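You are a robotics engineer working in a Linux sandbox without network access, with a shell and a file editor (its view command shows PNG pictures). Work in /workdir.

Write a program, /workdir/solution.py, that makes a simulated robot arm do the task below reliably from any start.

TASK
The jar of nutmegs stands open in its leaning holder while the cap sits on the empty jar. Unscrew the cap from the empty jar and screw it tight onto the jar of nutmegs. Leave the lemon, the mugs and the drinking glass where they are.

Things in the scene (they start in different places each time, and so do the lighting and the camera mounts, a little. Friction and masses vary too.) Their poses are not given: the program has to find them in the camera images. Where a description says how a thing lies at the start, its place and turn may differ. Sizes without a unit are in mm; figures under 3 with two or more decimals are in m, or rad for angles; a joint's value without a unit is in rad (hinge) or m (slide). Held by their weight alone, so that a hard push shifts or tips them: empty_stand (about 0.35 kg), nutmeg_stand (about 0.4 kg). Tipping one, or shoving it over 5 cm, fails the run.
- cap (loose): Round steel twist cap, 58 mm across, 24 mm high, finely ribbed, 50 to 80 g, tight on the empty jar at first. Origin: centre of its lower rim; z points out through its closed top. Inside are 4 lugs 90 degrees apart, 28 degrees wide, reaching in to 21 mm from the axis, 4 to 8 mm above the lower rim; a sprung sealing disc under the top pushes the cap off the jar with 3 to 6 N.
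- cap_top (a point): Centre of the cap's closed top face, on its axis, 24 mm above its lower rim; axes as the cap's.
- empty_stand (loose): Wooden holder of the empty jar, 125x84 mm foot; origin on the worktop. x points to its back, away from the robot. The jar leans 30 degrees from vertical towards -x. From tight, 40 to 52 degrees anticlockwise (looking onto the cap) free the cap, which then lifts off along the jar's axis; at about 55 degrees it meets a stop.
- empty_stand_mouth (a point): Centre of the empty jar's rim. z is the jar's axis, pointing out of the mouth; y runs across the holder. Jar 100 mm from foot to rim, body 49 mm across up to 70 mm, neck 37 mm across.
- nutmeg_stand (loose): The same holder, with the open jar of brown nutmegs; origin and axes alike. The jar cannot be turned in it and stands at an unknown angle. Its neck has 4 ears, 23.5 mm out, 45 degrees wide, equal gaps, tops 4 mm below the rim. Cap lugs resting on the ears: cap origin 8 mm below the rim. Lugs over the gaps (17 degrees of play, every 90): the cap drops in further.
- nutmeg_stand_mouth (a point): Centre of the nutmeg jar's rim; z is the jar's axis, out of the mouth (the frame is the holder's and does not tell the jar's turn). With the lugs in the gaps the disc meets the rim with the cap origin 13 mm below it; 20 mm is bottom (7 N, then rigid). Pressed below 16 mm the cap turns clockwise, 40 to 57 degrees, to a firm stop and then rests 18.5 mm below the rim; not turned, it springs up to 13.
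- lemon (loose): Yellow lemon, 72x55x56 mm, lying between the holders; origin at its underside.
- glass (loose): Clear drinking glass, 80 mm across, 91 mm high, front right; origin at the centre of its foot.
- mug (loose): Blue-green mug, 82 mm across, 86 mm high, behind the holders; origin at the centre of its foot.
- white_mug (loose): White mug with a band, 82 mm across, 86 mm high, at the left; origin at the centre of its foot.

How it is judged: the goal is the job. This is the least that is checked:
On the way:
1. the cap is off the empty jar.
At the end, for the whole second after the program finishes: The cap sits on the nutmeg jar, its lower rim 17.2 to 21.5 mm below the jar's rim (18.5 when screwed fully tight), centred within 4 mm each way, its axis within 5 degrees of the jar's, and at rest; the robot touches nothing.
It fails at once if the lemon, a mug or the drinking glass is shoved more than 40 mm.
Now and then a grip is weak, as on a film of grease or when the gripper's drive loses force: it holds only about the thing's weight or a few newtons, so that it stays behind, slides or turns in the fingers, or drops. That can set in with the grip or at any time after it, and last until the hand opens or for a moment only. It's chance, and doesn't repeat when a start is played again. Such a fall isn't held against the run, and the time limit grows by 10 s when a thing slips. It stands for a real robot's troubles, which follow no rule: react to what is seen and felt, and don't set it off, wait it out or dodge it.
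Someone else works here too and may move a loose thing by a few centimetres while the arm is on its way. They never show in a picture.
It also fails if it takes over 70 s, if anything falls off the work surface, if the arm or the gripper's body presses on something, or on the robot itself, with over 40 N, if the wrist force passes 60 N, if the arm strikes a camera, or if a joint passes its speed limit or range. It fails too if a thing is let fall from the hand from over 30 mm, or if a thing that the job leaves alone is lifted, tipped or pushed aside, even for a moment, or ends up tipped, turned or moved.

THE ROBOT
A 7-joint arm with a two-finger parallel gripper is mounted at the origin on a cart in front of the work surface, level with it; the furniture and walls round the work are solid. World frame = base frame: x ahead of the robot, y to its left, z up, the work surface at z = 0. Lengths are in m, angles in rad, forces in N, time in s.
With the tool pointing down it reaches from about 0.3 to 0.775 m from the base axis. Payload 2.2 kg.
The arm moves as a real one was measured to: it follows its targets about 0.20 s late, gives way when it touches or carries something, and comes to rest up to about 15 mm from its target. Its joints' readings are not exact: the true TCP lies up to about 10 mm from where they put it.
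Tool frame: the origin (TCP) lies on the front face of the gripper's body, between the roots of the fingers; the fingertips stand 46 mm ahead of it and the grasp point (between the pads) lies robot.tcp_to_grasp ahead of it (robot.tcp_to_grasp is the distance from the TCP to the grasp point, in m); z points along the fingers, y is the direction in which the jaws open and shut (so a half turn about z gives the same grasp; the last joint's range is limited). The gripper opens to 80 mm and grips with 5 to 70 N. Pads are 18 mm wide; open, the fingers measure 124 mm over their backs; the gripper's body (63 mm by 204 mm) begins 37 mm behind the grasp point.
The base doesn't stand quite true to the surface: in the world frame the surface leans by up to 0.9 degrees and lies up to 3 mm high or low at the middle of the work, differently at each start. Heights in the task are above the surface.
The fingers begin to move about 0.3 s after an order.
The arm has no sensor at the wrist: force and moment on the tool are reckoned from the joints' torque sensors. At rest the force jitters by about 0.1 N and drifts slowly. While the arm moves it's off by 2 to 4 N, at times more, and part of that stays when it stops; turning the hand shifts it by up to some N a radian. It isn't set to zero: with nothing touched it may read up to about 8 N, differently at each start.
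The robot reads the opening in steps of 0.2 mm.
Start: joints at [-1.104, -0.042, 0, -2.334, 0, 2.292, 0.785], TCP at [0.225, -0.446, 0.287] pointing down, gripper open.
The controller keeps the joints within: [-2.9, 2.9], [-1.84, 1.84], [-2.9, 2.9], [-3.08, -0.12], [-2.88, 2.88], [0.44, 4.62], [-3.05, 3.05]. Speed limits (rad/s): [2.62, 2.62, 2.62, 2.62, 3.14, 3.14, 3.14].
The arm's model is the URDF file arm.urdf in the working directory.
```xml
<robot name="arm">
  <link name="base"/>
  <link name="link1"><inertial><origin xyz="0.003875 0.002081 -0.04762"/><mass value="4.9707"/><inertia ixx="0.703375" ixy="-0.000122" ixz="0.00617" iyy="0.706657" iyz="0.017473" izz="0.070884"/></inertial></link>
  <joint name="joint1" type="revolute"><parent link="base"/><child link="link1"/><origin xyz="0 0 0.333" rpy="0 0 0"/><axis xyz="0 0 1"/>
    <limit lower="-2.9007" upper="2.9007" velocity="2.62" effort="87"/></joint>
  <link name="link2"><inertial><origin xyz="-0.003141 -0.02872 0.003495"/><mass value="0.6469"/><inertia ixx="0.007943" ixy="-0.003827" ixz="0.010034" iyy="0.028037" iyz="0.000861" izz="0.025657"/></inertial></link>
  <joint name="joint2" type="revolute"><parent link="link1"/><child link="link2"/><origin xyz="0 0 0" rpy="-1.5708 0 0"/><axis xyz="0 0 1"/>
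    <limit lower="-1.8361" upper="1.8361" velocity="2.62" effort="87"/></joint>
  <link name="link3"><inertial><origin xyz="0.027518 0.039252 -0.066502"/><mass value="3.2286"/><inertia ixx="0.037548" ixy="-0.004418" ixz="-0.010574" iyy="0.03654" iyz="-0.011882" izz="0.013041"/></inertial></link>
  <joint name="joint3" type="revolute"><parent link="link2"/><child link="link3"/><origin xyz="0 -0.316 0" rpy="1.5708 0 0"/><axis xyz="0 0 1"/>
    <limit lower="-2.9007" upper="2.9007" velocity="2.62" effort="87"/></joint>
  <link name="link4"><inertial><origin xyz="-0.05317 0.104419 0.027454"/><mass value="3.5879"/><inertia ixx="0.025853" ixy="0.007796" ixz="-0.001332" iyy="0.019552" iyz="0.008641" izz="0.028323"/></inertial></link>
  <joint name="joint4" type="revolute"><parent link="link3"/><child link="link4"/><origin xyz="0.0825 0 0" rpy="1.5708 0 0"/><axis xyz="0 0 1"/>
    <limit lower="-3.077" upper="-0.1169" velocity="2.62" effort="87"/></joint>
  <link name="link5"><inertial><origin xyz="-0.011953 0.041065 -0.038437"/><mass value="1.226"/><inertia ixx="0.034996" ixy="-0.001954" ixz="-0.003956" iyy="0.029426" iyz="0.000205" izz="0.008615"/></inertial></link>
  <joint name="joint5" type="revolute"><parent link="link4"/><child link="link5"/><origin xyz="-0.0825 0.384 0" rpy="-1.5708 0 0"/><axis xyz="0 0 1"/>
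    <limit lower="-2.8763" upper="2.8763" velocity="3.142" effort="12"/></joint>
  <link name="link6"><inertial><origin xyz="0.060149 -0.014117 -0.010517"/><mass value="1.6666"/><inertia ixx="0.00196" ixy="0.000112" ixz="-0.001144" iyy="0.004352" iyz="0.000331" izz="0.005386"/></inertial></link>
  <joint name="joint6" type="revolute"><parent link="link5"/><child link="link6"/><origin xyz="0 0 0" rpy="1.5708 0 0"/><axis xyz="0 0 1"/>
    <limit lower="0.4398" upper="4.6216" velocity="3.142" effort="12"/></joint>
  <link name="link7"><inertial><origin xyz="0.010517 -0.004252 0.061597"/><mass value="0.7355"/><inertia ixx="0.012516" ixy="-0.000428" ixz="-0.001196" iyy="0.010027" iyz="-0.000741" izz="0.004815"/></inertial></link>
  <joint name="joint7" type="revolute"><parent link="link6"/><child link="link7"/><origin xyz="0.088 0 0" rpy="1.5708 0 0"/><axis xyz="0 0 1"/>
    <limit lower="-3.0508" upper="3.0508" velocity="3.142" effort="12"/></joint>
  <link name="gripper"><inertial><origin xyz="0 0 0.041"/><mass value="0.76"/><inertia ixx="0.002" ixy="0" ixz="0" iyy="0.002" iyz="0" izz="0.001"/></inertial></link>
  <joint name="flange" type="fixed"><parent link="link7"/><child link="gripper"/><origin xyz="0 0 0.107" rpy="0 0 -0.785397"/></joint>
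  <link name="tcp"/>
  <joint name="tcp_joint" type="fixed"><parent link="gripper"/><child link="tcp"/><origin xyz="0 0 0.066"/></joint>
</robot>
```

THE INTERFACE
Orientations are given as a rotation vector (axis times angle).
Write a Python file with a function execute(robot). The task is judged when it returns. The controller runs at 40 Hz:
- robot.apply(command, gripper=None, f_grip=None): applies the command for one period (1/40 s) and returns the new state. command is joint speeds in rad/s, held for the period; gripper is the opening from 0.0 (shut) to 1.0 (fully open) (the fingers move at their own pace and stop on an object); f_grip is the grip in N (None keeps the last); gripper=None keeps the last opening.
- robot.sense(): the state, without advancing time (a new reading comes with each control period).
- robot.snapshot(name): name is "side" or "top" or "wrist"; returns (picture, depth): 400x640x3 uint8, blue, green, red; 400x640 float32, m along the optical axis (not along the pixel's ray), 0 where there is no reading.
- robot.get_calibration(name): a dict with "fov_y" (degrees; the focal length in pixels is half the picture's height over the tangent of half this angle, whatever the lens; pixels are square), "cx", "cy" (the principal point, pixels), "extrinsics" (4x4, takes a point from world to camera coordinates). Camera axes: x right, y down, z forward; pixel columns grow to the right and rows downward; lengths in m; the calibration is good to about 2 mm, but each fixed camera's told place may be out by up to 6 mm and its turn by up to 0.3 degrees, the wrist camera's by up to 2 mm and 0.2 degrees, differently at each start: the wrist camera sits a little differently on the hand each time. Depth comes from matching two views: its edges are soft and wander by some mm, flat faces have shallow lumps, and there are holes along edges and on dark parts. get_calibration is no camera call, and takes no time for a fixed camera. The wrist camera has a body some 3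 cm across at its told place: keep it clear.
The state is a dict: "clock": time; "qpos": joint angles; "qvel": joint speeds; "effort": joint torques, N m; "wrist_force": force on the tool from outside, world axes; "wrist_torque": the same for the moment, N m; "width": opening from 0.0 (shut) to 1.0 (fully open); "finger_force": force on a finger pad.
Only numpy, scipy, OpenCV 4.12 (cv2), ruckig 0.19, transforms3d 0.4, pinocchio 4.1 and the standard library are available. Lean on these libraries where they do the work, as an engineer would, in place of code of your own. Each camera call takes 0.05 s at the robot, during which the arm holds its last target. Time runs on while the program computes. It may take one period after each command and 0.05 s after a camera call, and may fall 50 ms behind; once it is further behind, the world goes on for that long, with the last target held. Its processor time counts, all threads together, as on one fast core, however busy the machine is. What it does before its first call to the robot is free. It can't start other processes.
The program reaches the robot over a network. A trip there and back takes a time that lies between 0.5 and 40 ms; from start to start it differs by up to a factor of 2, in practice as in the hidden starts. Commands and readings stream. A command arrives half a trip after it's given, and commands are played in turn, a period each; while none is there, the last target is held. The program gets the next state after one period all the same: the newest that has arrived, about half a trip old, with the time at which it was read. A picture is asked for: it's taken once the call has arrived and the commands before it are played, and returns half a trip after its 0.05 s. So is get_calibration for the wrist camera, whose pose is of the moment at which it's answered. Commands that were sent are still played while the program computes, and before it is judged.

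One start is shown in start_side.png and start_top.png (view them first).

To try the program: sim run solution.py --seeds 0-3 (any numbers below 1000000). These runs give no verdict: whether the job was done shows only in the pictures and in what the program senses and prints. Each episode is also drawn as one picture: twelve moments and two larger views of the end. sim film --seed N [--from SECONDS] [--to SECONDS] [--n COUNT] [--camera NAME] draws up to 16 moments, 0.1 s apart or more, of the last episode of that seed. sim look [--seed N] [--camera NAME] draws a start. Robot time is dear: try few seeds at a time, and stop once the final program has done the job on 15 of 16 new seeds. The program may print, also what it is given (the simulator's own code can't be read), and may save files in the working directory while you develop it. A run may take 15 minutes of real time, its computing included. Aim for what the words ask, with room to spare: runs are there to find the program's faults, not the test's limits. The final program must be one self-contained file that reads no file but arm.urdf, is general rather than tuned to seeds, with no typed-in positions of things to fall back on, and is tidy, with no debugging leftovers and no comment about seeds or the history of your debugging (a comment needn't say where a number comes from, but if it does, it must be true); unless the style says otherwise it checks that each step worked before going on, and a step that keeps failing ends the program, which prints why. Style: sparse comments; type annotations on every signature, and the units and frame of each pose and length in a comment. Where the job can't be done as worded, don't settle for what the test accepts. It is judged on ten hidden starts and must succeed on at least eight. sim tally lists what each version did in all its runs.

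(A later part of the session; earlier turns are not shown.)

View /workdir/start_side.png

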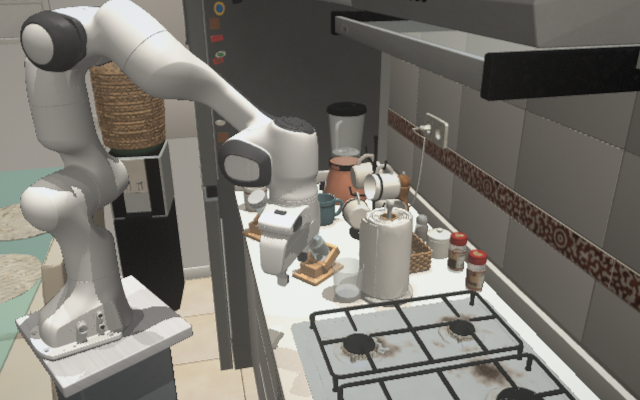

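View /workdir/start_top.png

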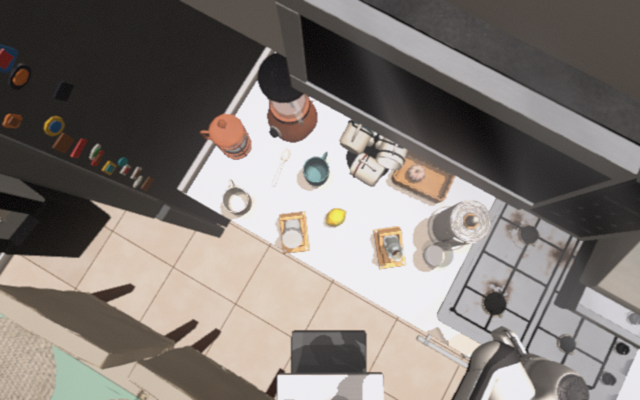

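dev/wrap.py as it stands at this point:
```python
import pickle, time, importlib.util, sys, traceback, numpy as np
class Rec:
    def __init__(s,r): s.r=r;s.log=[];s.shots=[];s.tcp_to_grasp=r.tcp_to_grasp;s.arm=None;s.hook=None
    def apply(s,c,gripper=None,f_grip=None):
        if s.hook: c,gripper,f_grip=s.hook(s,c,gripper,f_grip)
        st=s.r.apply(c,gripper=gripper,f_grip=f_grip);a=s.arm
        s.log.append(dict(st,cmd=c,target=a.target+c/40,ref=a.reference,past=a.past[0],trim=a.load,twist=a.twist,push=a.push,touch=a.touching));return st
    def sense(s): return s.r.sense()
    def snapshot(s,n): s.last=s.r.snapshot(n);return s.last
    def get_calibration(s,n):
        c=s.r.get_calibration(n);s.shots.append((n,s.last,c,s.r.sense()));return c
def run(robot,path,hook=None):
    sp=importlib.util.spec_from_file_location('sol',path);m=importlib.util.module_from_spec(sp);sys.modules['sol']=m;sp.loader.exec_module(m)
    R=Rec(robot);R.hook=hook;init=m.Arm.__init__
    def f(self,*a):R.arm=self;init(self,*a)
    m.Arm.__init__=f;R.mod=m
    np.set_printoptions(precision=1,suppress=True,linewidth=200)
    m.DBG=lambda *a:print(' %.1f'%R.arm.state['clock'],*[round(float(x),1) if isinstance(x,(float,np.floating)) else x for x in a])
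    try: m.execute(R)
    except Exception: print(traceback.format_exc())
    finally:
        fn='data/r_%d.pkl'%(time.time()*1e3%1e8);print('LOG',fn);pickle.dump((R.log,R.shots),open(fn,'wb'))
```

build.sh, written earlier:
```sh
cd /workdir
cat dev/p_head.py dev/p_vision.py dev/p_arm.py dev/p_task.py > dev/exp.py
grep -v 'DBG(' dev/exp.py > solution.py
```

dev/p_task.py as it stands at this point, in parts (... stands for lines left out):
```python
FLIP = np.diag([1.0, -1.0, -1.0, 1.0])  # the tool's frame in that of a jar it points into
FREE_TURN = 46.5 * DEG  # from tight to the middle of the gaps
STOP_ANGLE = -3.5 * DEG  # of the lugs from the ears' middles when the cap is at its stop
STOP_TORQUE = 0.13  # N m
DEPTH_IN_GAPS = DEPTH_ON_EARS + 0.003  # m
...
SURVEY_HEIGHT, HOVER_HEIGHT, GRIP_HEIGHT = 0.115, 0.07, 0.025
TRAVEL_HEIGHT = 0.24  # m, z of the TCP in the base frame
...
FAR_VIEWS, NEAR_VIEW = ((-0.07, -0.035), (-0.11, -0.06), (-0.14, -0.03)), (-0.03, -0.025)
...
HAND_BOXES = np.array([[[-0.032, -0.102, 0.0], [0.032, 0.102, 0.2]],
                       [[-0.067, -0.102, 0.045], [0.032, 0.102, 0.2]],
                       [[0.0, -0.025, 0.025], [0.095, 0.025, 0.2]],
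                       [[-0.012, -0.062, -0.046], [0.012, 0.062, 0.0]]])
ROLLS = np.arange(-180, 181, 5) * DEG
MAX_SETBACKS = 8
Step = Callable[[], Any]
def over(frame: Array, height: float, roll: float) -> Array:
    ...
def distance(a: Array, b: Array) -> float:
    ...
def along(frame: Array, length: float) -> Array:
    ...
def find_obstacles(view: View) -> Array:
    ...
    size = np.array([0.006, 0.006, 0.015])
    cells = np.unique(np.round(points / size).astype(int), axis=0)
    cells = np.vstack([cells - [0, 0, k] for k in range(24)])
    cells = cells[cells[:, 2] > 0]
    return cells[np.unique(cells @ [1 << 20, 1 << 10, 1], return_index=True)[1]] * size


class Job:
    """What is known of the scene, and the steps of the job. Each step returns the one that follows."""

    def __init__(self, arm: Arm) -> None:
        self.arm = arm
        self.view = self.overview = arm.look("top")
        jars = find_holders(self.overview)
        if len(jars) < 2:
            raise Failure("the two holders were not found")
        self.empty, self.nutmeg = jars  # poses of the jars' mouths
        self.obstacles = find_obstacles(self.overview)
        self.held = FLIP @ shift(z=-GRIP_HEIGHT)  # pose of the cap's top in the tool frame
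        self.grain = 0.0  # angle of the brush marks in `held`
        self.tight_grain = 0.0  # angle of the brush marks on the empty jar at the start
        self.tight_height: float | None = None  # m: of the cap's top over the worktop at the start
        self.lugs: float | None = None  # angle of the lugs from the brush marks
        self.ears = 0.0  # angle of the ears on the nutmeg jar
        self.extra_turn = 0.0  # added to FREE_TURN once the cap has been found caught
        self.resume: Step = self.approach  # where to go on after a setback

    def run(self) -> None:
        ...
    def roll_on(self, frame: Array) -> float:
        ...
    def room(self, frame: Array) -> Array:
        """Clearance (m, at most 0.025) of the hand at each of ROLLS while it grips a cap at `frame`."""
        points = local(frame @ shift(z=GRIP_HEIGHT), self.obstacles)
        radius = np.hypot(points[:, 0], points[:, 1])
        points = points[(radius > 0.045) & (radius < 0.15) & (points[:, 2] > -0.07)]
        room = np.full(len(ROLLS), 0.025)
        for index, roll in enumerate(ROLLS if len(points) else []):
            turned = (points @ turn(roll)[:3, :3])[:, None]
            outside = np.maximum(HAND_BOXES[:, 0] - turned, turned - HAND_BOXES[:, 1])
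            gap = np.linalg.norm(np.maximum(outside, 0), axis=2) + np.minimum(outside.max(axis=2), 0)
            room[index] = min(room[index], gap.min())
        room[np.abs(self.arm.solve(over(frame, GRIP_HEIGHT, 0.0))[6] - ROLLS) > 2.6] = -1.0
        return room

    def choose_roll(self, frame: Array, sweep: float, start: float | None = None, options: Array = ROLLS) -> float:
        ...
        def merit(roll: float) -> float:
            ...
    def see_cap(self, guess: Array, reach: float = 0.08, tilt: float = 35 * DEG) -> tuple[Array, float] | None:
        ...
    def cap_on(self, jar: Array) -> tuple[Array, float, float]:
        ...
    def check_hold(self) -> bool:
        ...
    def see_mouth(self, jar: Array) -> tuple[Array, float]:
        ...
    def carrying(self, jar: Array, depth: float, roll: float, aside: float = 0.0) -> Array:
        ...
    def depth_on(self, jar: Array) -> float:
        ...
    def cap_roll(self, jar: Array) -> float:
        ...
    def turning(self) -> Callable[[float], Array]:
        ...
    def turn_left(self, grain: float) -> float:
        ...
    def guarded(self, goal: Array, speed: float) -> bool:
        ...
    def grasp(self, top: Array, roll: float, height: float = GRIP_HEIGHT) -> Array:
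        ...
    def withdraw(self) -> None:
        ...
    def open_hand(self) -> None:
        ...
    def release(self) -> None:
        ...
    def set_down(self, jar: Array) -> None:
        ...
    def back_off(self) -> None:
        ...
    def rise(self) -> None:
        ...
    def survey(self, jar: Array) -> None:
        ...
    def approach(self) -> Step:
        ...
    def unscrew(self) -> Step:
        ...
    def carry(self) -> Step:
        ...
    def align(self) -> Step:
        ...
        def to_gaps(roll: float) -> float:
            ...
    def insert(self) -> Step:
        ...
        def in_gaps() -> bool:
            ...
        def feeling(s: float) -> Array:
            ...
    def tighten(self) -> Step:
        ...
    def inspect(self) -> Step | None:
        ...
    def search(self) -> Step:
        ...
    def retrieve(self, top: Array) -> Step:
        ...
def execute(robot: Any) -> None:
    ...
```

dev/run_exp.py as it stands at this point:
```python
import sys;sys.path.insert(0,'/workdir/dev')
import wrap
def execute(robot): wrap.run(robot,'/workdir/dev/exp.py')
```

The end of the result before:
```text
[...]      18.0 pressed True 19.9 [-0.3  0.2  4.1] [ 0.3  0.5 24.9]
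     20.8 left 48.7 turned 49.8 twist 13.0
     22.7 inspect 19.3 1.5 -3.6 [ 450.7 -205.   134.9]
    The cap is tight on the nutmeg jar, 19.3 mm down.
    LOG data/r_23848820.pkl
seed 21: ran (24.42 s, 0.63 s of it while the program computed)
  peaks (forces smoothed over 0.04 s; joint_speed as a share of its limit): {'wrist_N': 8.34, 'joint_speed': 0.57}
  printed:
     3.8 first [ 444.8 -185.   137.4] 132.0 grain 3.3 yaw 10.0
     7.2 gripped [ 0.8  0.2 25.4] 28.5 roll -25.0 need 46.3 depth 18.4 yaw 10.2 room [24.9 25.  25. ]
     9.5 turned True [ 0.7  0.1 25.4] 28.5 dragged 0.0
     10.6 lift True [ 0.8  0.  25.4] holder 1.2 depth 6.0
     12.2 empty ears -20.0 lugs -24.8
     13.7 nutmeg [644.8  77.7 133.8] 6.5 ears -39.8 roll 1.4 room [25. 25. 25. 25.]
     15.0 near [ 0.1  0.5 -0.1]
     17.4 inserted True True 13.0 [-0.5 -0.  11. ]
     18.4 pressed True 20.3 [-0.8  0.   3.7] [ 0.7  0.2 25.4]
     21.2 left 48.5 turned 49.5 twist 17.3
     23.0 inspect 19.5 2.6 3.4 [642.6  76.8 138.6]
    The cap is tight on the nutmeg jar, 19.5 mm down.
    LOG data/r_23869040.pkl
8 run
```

```bash
cd /workdir; python3 - <<'E'
s=open('dev/p_task.py').read()
s=s.replace('''        points = local(frame @ shift(z=GRIP_HEIGHT), self.obstacles)
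''','''        points = self.obstacles
        for place in self.first_places:
            if np.linalg.norm(place - frame[:3, 3]) < 0.06:
                points = points[np.linalg.norm(points[:, :2] - place[:2], axis=1) > 0.06]
        points = local(frame @ shift(z=GRIP_HEIGHT), np.vstack([points, nearby_points(self.view)]))
''')
s=s.replace('''        self.obstacles = find_obstacles(self.overview)
''','''        self.first_places = [jar[:3, 3].copy() for jar in jars]  # m, base frame
        self.obstacles = find_obstacles(self.overview)
''')
s=s.replace('''class Job:''','''def nearby_points(view: View) -> Array:
    """Points (m, base frame) on the surfaces that a wrist view shows beyond the fingers and a held cap."""
    smooth = cv2.morphologyEx(view.depth, cv2.MORPH_GRADIENT, np.ones((7, 7))) < 0.008
    use = smooth & (view.depth > 0.13) & (view.depth < 0.4) & (view.points[..., 2] > 0.03)
    return view.points[::8, ::8][use[::8, ::8]]


class Job:''')
open('dev/p_task.py','w').write(s)
E
sh dev/build.sh
mk(){ cat > dev/$1.py <<E
import sys;sys.path.insert(0,'/workdir/dev')
import wrap, numpy as np, inspect
S={}
def inside(name):
    f=sys._getframe()
    while f:
        if f.f_code.co_name==name: return f
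        f=f.f_back
def hook(R,c,g,f):
$2
    return c,g,f
def execute(robot): wrap.run(robot,'/workdir/dev/exp.py',hook)
E
}
mk h_drop "    if inside('carry') and inside('swing') or S.get('n'):
        S['n']=S.get('n',0)+1
        if 22<S['n']<34: g=.8"
mk h_lug "    fr=inside('carry')
    if fr and inside('swing') and not S: S['x']=1; fr.f_locals['self'].lugs+=np.radians(15)"
mk h_lat "    fr=inside('align')
    if fr and 'holder' in fr.f_locals and not S: S['x']=1; fr.f_locals['jar'][:3,3]+=fr.f_locals['jar'][:3,:2]@[.002,.0035]"
mk h_press "    fr=inside('tighten')
    if fr and 'rest' in fr.f_locals and not S.get('done'):
        g=.745; S['on']=1
    elif S.get('on') and g==1: S['done']=1
    elif S.get('on') and not S.get('done'): g=.745
    if S.get('on') and R.arm.opening==1: S['done']=1;g=1."
for h in h_lug:22 h_lat:23 h_press:24; do sim run dev/${h%:*}.py --seeds ${h#*:}-${h#*:} | grep -v drawn; done;  sim run dev/h_drop.py --seeds 25-28
```

```text
seed 22: stopped at 90.00 s: out of time (90.0 s, 0.55 s of it while the program computed)
  peaks (forces smoothed over 0.04 s; joint_speed as a share of its limit): {'wrist_N': 9.88, 'joint_speed': 0.59}
  printed:
    Traceback (most recent call last):
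      File "/workdir/dev/wrap.py", line 19, in run
        try: m.execute(R)
             ~~~~~~~~~^^^
      File "/workdir/dev/exp.py", line 1061, in execute
        Job(Arm(robot, model)).run()
        ~~~~~~~~~~~~~~~~~~~~~~~~~~^^
      File "/workdir/dev/exp.py", line 633, in run
        step = step()
      File "/workdir/dev/exp.py", line 988, in tighten
        arm.step(arm.inverse(turned(-angle), arm.reference))
        ~~~~~~~~^^^^^^^^^^^^^^^^^^^^^^^^^^^^^^^^^^^^^^^^^^^^
      File "/workdir/dev/exp.py", line 476, in step
        self.state = self.robot.apply(command, gripper=self.opening, f_grip=self.grip)
                     ~~~~~~~~~~~~~~~~^^^^^^^^^^^^^^^^^^^^^^^^^^^^^^^^^^^^^^^^^^^^^^^^^
      File "/workdir/dev/wrap.py", line 6, in apply
        st=s.r.apply(c,gripper=gripper,f_grip=f_grip);a=s.arm
    Over: ended
    
    During handling of the above exception, another exception occurred:
    
    Traceback (most recent call last):
      File "/workdir/dev/h_lug.py", line 13, in execute
        def execute(robot): wrap.run(robot,'/workdir/dev/exp.py',hook)
                            ~~~~~~~~^^^^^^^^^^^^^^^^^^^^^^^^^^^^^^^^^^
      File "/workdir/dev/wrap.py", line 22, in run
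        fn='data/r_%d.pkl'%(time.time()*1e3%1e8);print('LOG',fn);pickle.dump((R.log,R.shots),open(fn,'wb'))
                                                                 ~~~~~~~~~~~^^^^^^^^^^^^^^^^^^^^^^^^^^^^^^^
    OSError: [Errno 27] File too large
     3.2 first [615.8  83.8 130.6] 132.6 grain 3.8 yaw -13.7
     6.4 gripped [-0.2  0.5 25.1] 28.5 roll -25.0 need 47.0 depth 18.8 yaw -13.5 room [25. 25. 25.]
     8.8 turned True [-0.2  0.3 25. ] 28.5 dragged 0.0
     9.9 lift True [-0.2  0.3 25.1] holder 2.5 depth 6.1
     11.5 empty ears -20.0 lugs -25.3
     13.8 nutmeg [ 491.9 -109.9  128.3] 3.5 ears -35.7 roll -8.6 room [25. 25. 25. 25.]
     15.1 near [0.1 0.7 0.2]
     17.1 inserted True True 8.8 [ 0.9 -1.6 15.2]
     18.7 searched 12.7 [ 1.4 -0.5 11.3] 12.7
     19.7 pressed True 20.7 [1.2 0.2 3.3] [-0.1  0.3 25. ]
     22.7 left 57.0 turned 58.0 twist 27.9
     24.7 inspect 18.8 12.1 -9.0 [ 491.7 -107.4  134.1]
     29.4 pressed False 19.0 [-0.1 -1.   5. ] [ 1.1  0.3 23.4]
     30.5 set down 16.0
    32.2 s: the cap slipped while being pressed
     32.2 inspect 18.3 17.1 -9.0 [ 487.5 -105.5  135. ]
     36.1 pressed True 20.4 [ 0.3 -1.   3.6] [ 1.   0.4 25.1]
     38.0 left 17.5 turned 18.5 twist 35.9
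     39.8 inspect 18.5 12.5 -19.3 [ 489.4 -105.2  134.8]
     44.1 pressed False 18.4 [ 0.3 -1.2  5.6] [ 3.7  0.4 21.1]
     45.3 set down 13.8
    46.9 s: the cap slipped while being pressed
     47.0 inspect 18.3 17.2 -19.2 [ 488.8 -105.4  135.4]
     51.1 pressed True 20.4 [ 0.2 -0.8  3.6] [ 0.6  0.4 24.9]
     53.0 left 17.4 turned 18.5 twist 35.3
     54.8 inspect 18.5 12.4 -29.3 [ 490.8 -105.8  135.2]
     58.9 pressed True 20.3 [ 0.1 -1.1  3.7] [ 0.4  0.4 25.1]
     60.7 left 12.9 turned 14.0 twist 34.1
     62.5 inspect 18.5 12.4 -39.7 [ 492.7 -107.   135.7]
     66.5 pressed True 20.4 [ 0.  -0.9  3.6] [ 0.3  0.4 25. ]
     68.2 left 12.8 turned 13.9 twist 37.7
     70.1 inspect 18.5 11.8 -49.7 [ 494.8 -108.7  136.2]
     74.2 pressed True 20.5 [ 0.1 -1.1  3.5] [ 0.2  0.5 25.1]
     75.9 left 12.2 turned 13.3 twist 45.2
     77.8 inspect 18.4 11.7 -59.4 [ 496.6 -110.   136.4]
     81.6 pressed True 20.5 [ 0.1 -1.1  3.5] [ 0.1  0.4 25.1]
     83.3 left 12.4 turned 13.5 twist 35.0
     85.2 inspect 18.4 11.2 -69.1 [ 497.6 -114.3  136.5]
     89.0 pressed True 20.5 [-0.  -1.1  3.5] [-0.2  0.5 25.1]
    LOG data/r_24119859.pkl
1 run
seed 23: ran (23.53 s, 0.64 s of it while the program computed)
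  peaks (forces smoothed over 0.04 s; joint_speed as a share of its limit): {'wrist_N': 8.23, 'joint_speed': 0.61}; upsets: ['nutmeg_stand was moved 27 mm at 2.1 s']
  printed:
     3.1 first [618.3 -42.2 135.9] 132.1 grain 3.1 yaw -2.5
     6.2 gripped [ 0.5  0.5 25. ] 28.5 roll -25.0 need 46.2 depth 18.2 yaw -2.5 room [25. 25. 25.]
     8.6 turned True [ 0.6  0.3 24.9] 28.5 dragged 0.0
     9.7 lift True [ 0.5  0.3 25. ] holder 2.2 depth 6.0
     11.3 empty ears -19.4 lugs -24.1
     12.7 nutmeg [635.1 123.8 134.4] -12.6 ears -23.6 roll 17.0 room [25. 25. 25. 25.]
     14.1 near [0.1 0.6 0.7]
     16.5 inserted True True 13.2 [-0.7 -0.7 10.8]
     17.6 pressed True 20.4 [-1.  -0.7  3.6] [ 0.6  0.4 24.9]
     20.3 left 48.5 turned 49.6 twist 19.3
     22.2 inspect 18.5 0.7 -14.3 [634.8 125.4 140.5]
    The cap is tight on the nutmeg jar, 18.5 mm down.
    LOG data/r_24169259.pkl
1 run
seed 24: ran (32.44 s, 0.72 s of it while the program computed)
  peaks (forces smoothed over 0.04 s; joint_speed as a share of its limit): {'wrist_N': 7.43, 'joint_speed': 0.57}; upsets: ['nutmeg_stand was moved 35 mm at 1.7 s']
  printed:
     3.0 first [558.7 122.8 134.9] 131.9 grain 0.5 yaw -11.2
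     6.4 gripped [-0.7 -1.1 25.2] 25.1 roll -25.0 need 46.9 depth 18.5 yaw -11.4 room [25. 25. 25.]
     8.7 turned True [-0.7 -1.2 25.2] 25.1 dragged 0.5
     9.8 lift True [-0.7 -1.2 25.3] holder 1.6 depth 6.0
     11.5 empty ears -22.2 lugs -24.1
     14.8 nutmeg [ 502.8 -112.6  127.7] 0.1 ears 26.2 roll 70.3 room [25. 25. 25. 25.]
     16.2 near [-1.9  0.1 -0.6]
     18.5 inserted True True 12.9 [-0.1  0.3 11.1]
     19.6 pressed False 11.5 [ 0.3  1.5 12.5] [ 0.1  0.8 13.4]
     20.3 set down 11.5
    21.9 s: the cap slipped while being pressed
     22.0 inspect 14.7 46.6 0.0 [ 495.  -111.4  135.3]
     26.4 pressed True 20.9 [-0.4  1.2  3.1] [ 1.3 -1.3 25.2]
     29.1 left 46.5 turned 47.5 twist 23.0
     31.1 inspect 18.9 3.2 -3.3 [ 500.1 -110.9  133.1]
    The cap is tight on the nutmeg jar, 18.9 mm down.
    LOG data/r_24231382.pkl
1 run
seed 25: ran (42.24 s, 0.84 s of it while the program computed)
  peaks (forces smoothed over 0.04 s; joint_speed as a share of its limit): {'wrist_N': 8.06, 'joint_speed': 0.62}
  printed:
     4.1 first [ 565.6 -115.5  133.9] 132.5 grain 3.0 yaw -9.0
     7.3 gripped [ 0.1 -0.8 25.4] 27.7 roll -25.0 need 46.7 depth 18.8 yaw -8.9 room [25. 25. 25.]
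     9.6 turned True [ 0.1 -1.  25.3] 27.8 dragged 1.0
     10.8 lift True [ 0.1 -0.9 25.4] holder 2.2 depth 6.2
     12.4 empty ears -20.8 lugs -25.2
    13.9 s: the cap has left the hand
     22.4 fallen [ 490.3 -173.2   24.9] (array([ 496.4, -177.2,   31.7]), array([ 0.7,  1.5, 57.3]))
     22.4 retrieve 75.0 11.3
     31.1 nutmeg [538.2  85.8 130.5] -5.5 ears 5.8 roll -9.1 room [25. 25. 25. 25.]
     32.9 near [2.4 3.2 1.5]
     35.2 inserted True True 13.1 [-0.3 -0.3 10.9]
     36.2 pressed True 20.5 [-0.5 -0.2  3.5] [ 1.3 -0.8 28.1]
     39.0 left 48.4 turned 49.4 twist 13.5
     40.8 inspect 19.2 -0.0 -6.1 [538.9  87.3 138.6]
    The cap is tight on the nutmeg jar, 19.2 mm down.
    LOG data/r_24309853.pkl
seed 26: ran (24.97 s, 0.42 s of it while the program computed)
  peaks (forces smoothed over 0.04 s; joint_speed as a share of its limit): {'wrist_N': 4.98, 'joint_speed': 0.61}
  printed:
     4.1 first [ 544.6 -152.8  130.9] 131.9 grain 3.0 yaw -18.6
     7.3 gripped [ 0.3 -0.  25.2] 27.8 roll -25.0 need 46.8 depth 18.6 yaw -18.5 room [25. 25. 25.]
     9.6 turned True [ 0.4 -0.3 25.2] 27.8 dragged 0.0
     10.8 lift True [ 0.4 -0.2 25.2] holder 1.5 depth 6.0
     12.4 empty ears -20.3 lugs -24.7
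    13.8 s: the cap has left the hand
    Stopped: the cap is lost, or does not lie with its top up
    LOG data/r_24282713.pkl
seed 27: stopped at 70.00 s: out of time (70.0 s, 0.87 s of it while the program computed)
  peaks (forces smoothed over 0.04 s; joint_speed as a share of its limit): {'wrist_N': 6.38, 'joint_speed': 0.62}; upsets: ['nutmeg_stand was moved 32 mm at 1.9 s']
  printed:
    Traceback (most recent call last):
      File "/workdir/dev/wrap.py", line 19, in run
        try: m.execute(R)
             ~~~~~~~~~^^^
      File "/workdir/dev/exp.py", line 1061, in execute
        Job(Arm(robot, model)).run()
        ~~~~~~~~~~~~~~~~~~~~~~~~~~^^
      File "/workdir/dev/exp.py", line 633, in run
        step = step()
      File "/workdir/dev/exp.py", line 898, in carry
        arm.swing(arm.solve(self.carrying(self.nutmeg, depth, roll, aside)))
        ~~~~~~~~~^^^^^^^^^^^^^^^^^^^^^^^^^^^^^^^^^^^^^^^^^^^^^^^^^^^^^^^^^^^
      File "/workdir/dev/exp.py", line 535, in swing
        self.step(path(fraction))
        ~~~~~~~~~^^^^^^^^^^^^^^^^
      File "/workdir/dev/exp.py", line 476, in step
        self.state = self.robot.apply(command, gripper=self.opening, f_grip=self.grip)
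                     ~~~~~~~~~~~~~~~~^^^^^^^^^^^^^^^^^^^^^^^^^^^^^^^^^^^^^^^^^^^^^^^^^
      File "/workdir/dev/wrap.py", line 6, in apply
        st=s.r.apply(c,gripper=gripper,f_grip=f_grip);a=s.arm
    Over: ended
    
    During handling of the above exception, another exception occurred:
    
    Traceback (most recent call last):
      File "/workdir/dev/h_drop.py", line 14, in execute
        def execute(robot): wrap.run(robot,'/workdir/dev/exp.py',hook)
                            ~~~~~~~~^^^^^^^^^^^^^^^^^^^^^^^^^^^^^^^^^^
      File "/workdir/dev/wrap.py", line 22, in run
        fn='data/r_%d.pkl'%(time.time()*1e3%1e8);print('LOG',fn);pickle.dump((R.log,R.shots),open(fn,'wb'))
                                                                 ~~~~~~~~~~~^^^^^^^^^^^^^^^^^^^^^^^^^^^^^^^
    OSError: [Errno 27] File too large
     3.4 first [682.4  57.6 135.7] 132.4 grain 0.1 yaw -33.0
     6.6 gripped [-0.1  1.5 24.9] 25.1 roll -25.0 need 46.5 depth 18.5 yaw -33.2 room [25. 25. 25.]
     9.0 turned True [-0.1  1.3 24.8] 25.1 dragged 0.0
     10.1 lift True [-0.1  1.3 24.9] holder 1.9 depth 6.3
     11.7 empty ears -22.6 lugs -24.2
    13.5 s: the cap has left the hand
     22.4 fallen [ 509.3 -171.5   20.7] (array([ 507.4, -180.2,   26.3]), array([-0.7,  0.7, 57.3]))
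     22.4 retrieve 50.0 9.0
    33.6 s: the hand could not be brought round the cap
     42.1 fallen [ 506.6 -174.4   18.9] (array([ 504.9, -181.4,   26.2]), array([-1.2,  0.9, 57.3]))
     42.1 retrieve 50.0 7.6
    53.8 s: the hand could not be brought round the cap
     62.3 fallen [ 509.6 -173.2   19.4] (array([ 507.8, -179.9,   26.2]), array([-0.8,  0.5, 57.3]))
     62.3 retrieve 45.0 6.6
    LOG data/r_24324521.pkl
seed 28: ran (30.04 s, 0.33 s of it while the program computed)
  peaks (forces smoothed over 0.04 s; joint_speed as a share of its limit): {'wrist_N': 2.83, 'joint_speed': 0.59}
  printed:
     3.0 first [ 427.6 -208.7  131.6] 132.0 grain 2.5 yaw -12.6
     6.1 gripped [-0.2 -0.8 24.8] 20.6 roll -25.0 need 46.5 depth 18.5 yaw -12.4 room [25. 25. 25.]
     8.6 turned False [-0.6 -0.8 17.4] 18.0 dragged 4.0
     9.5 set down 13.1
    11.1 s: the cap slipped while being unscrewed
     14.4 gripped [ 0.5 -0.7 25.4] 47.3 roll 0.0 need 1.6 depth 14.8 yaw -13.6 room [25. 25. 25.]
     15.4 lift True [ 0.5 -0.7 25.4] holder 0.3 depth 5.5
     17.0 empty ears -20.5 lugs -24.5
    19.9 s: the cap has left the hand
    Stopped: the cap is lost, or does not lie with its top up
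    LOG data/r_24299285.pkl
seed 25 drawn, picture: /workdir/pics/film_46_25.png
seed 26 drawn, picture: /workdir/pics/film_46_26.png
seed 27 drawn, picture: /workdir/pics/film_46_27.png
seed 28 drawn, picture: /workdir/pics/film_46_28.png
4 run
```

View /workdir/pics/film_46_27.png

View /workdir/pics/film_46_26.png

View /workdir/pics/film_46_28.png

```bash
cd /workdir; sim film --seed 27 --from 23 --to 30 --n 12 --camera wrist
```

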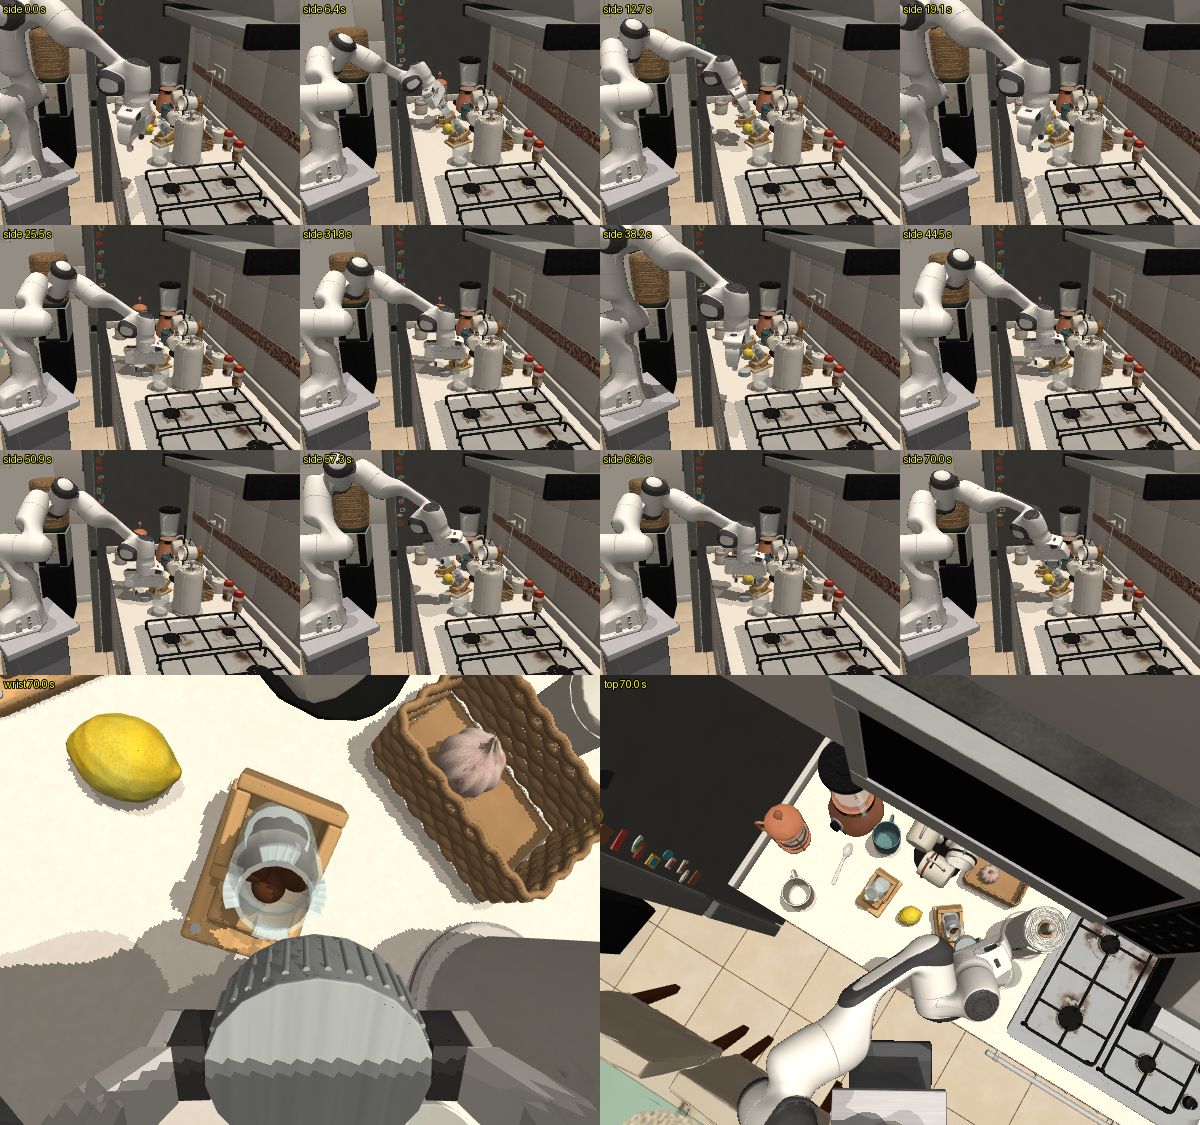

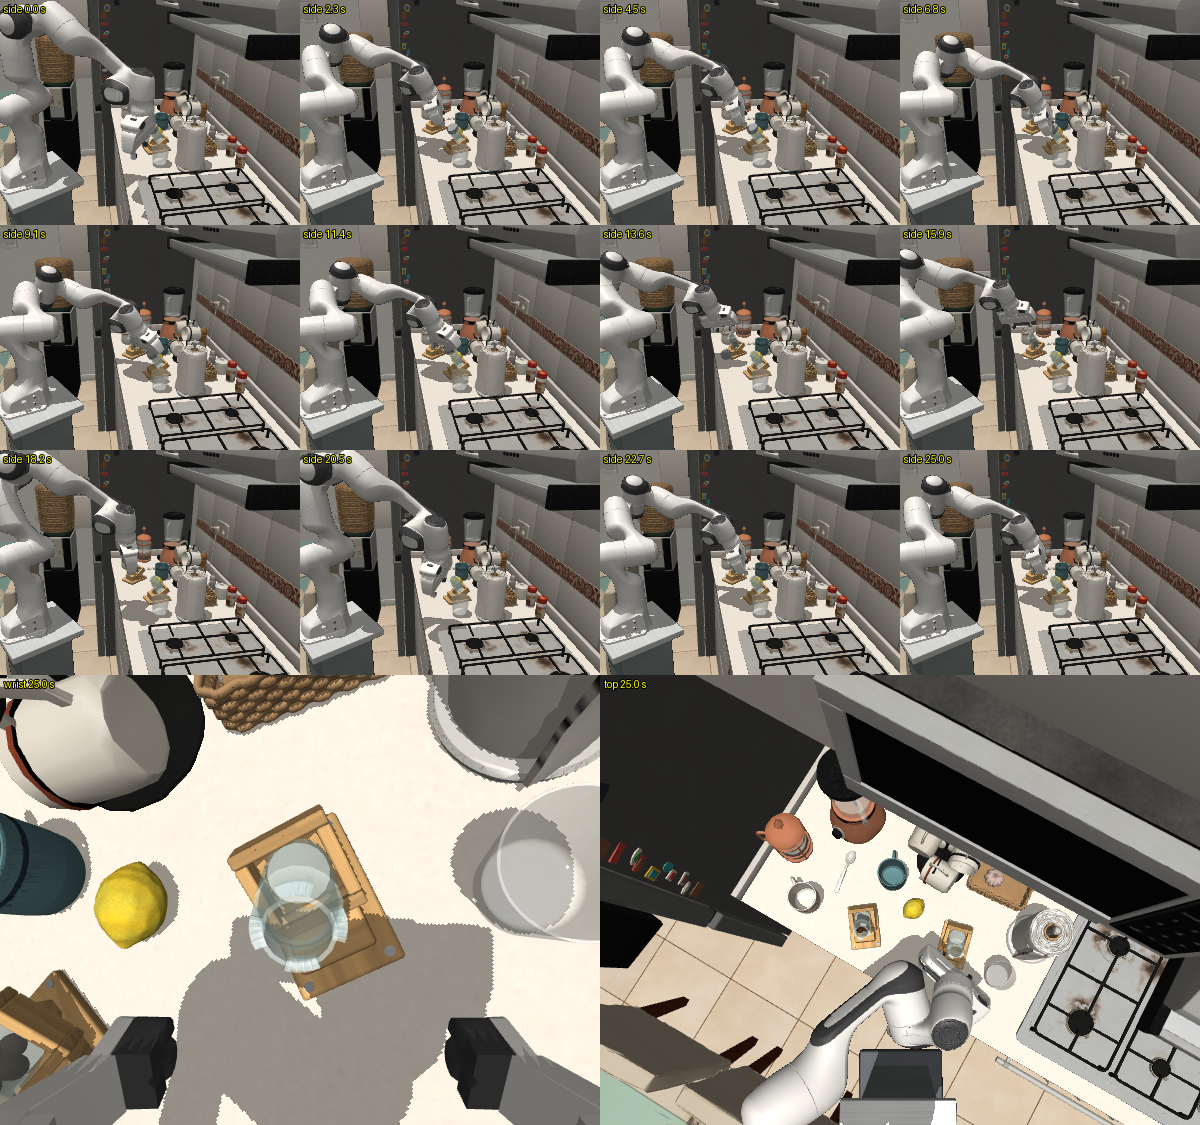

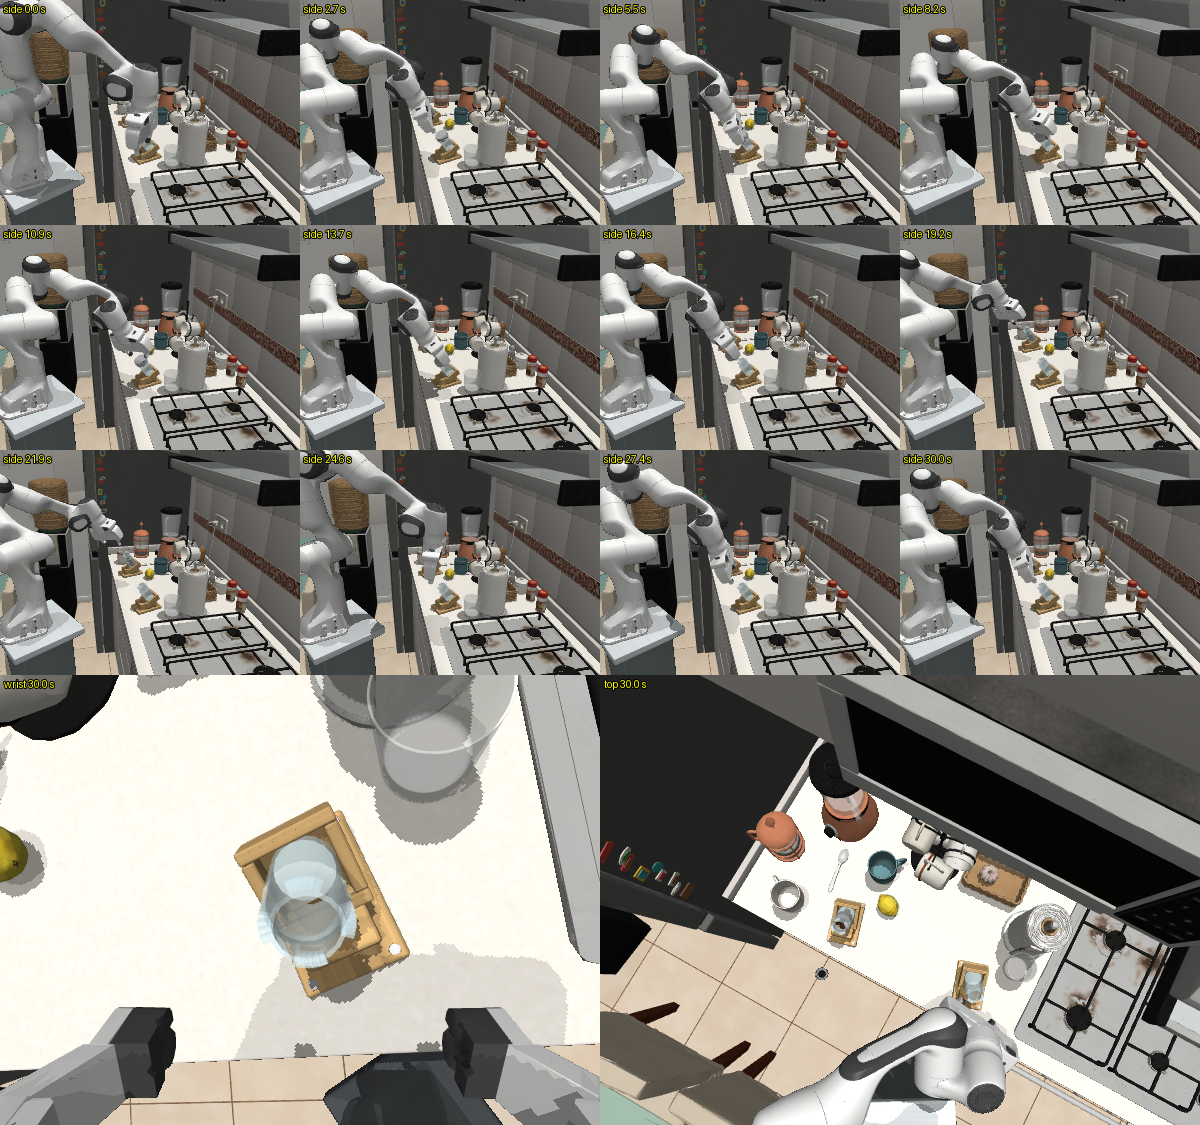

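```text
picture: /workdir/pics/part_0_27.png
```

View /workdir/pics/part_0_27.png

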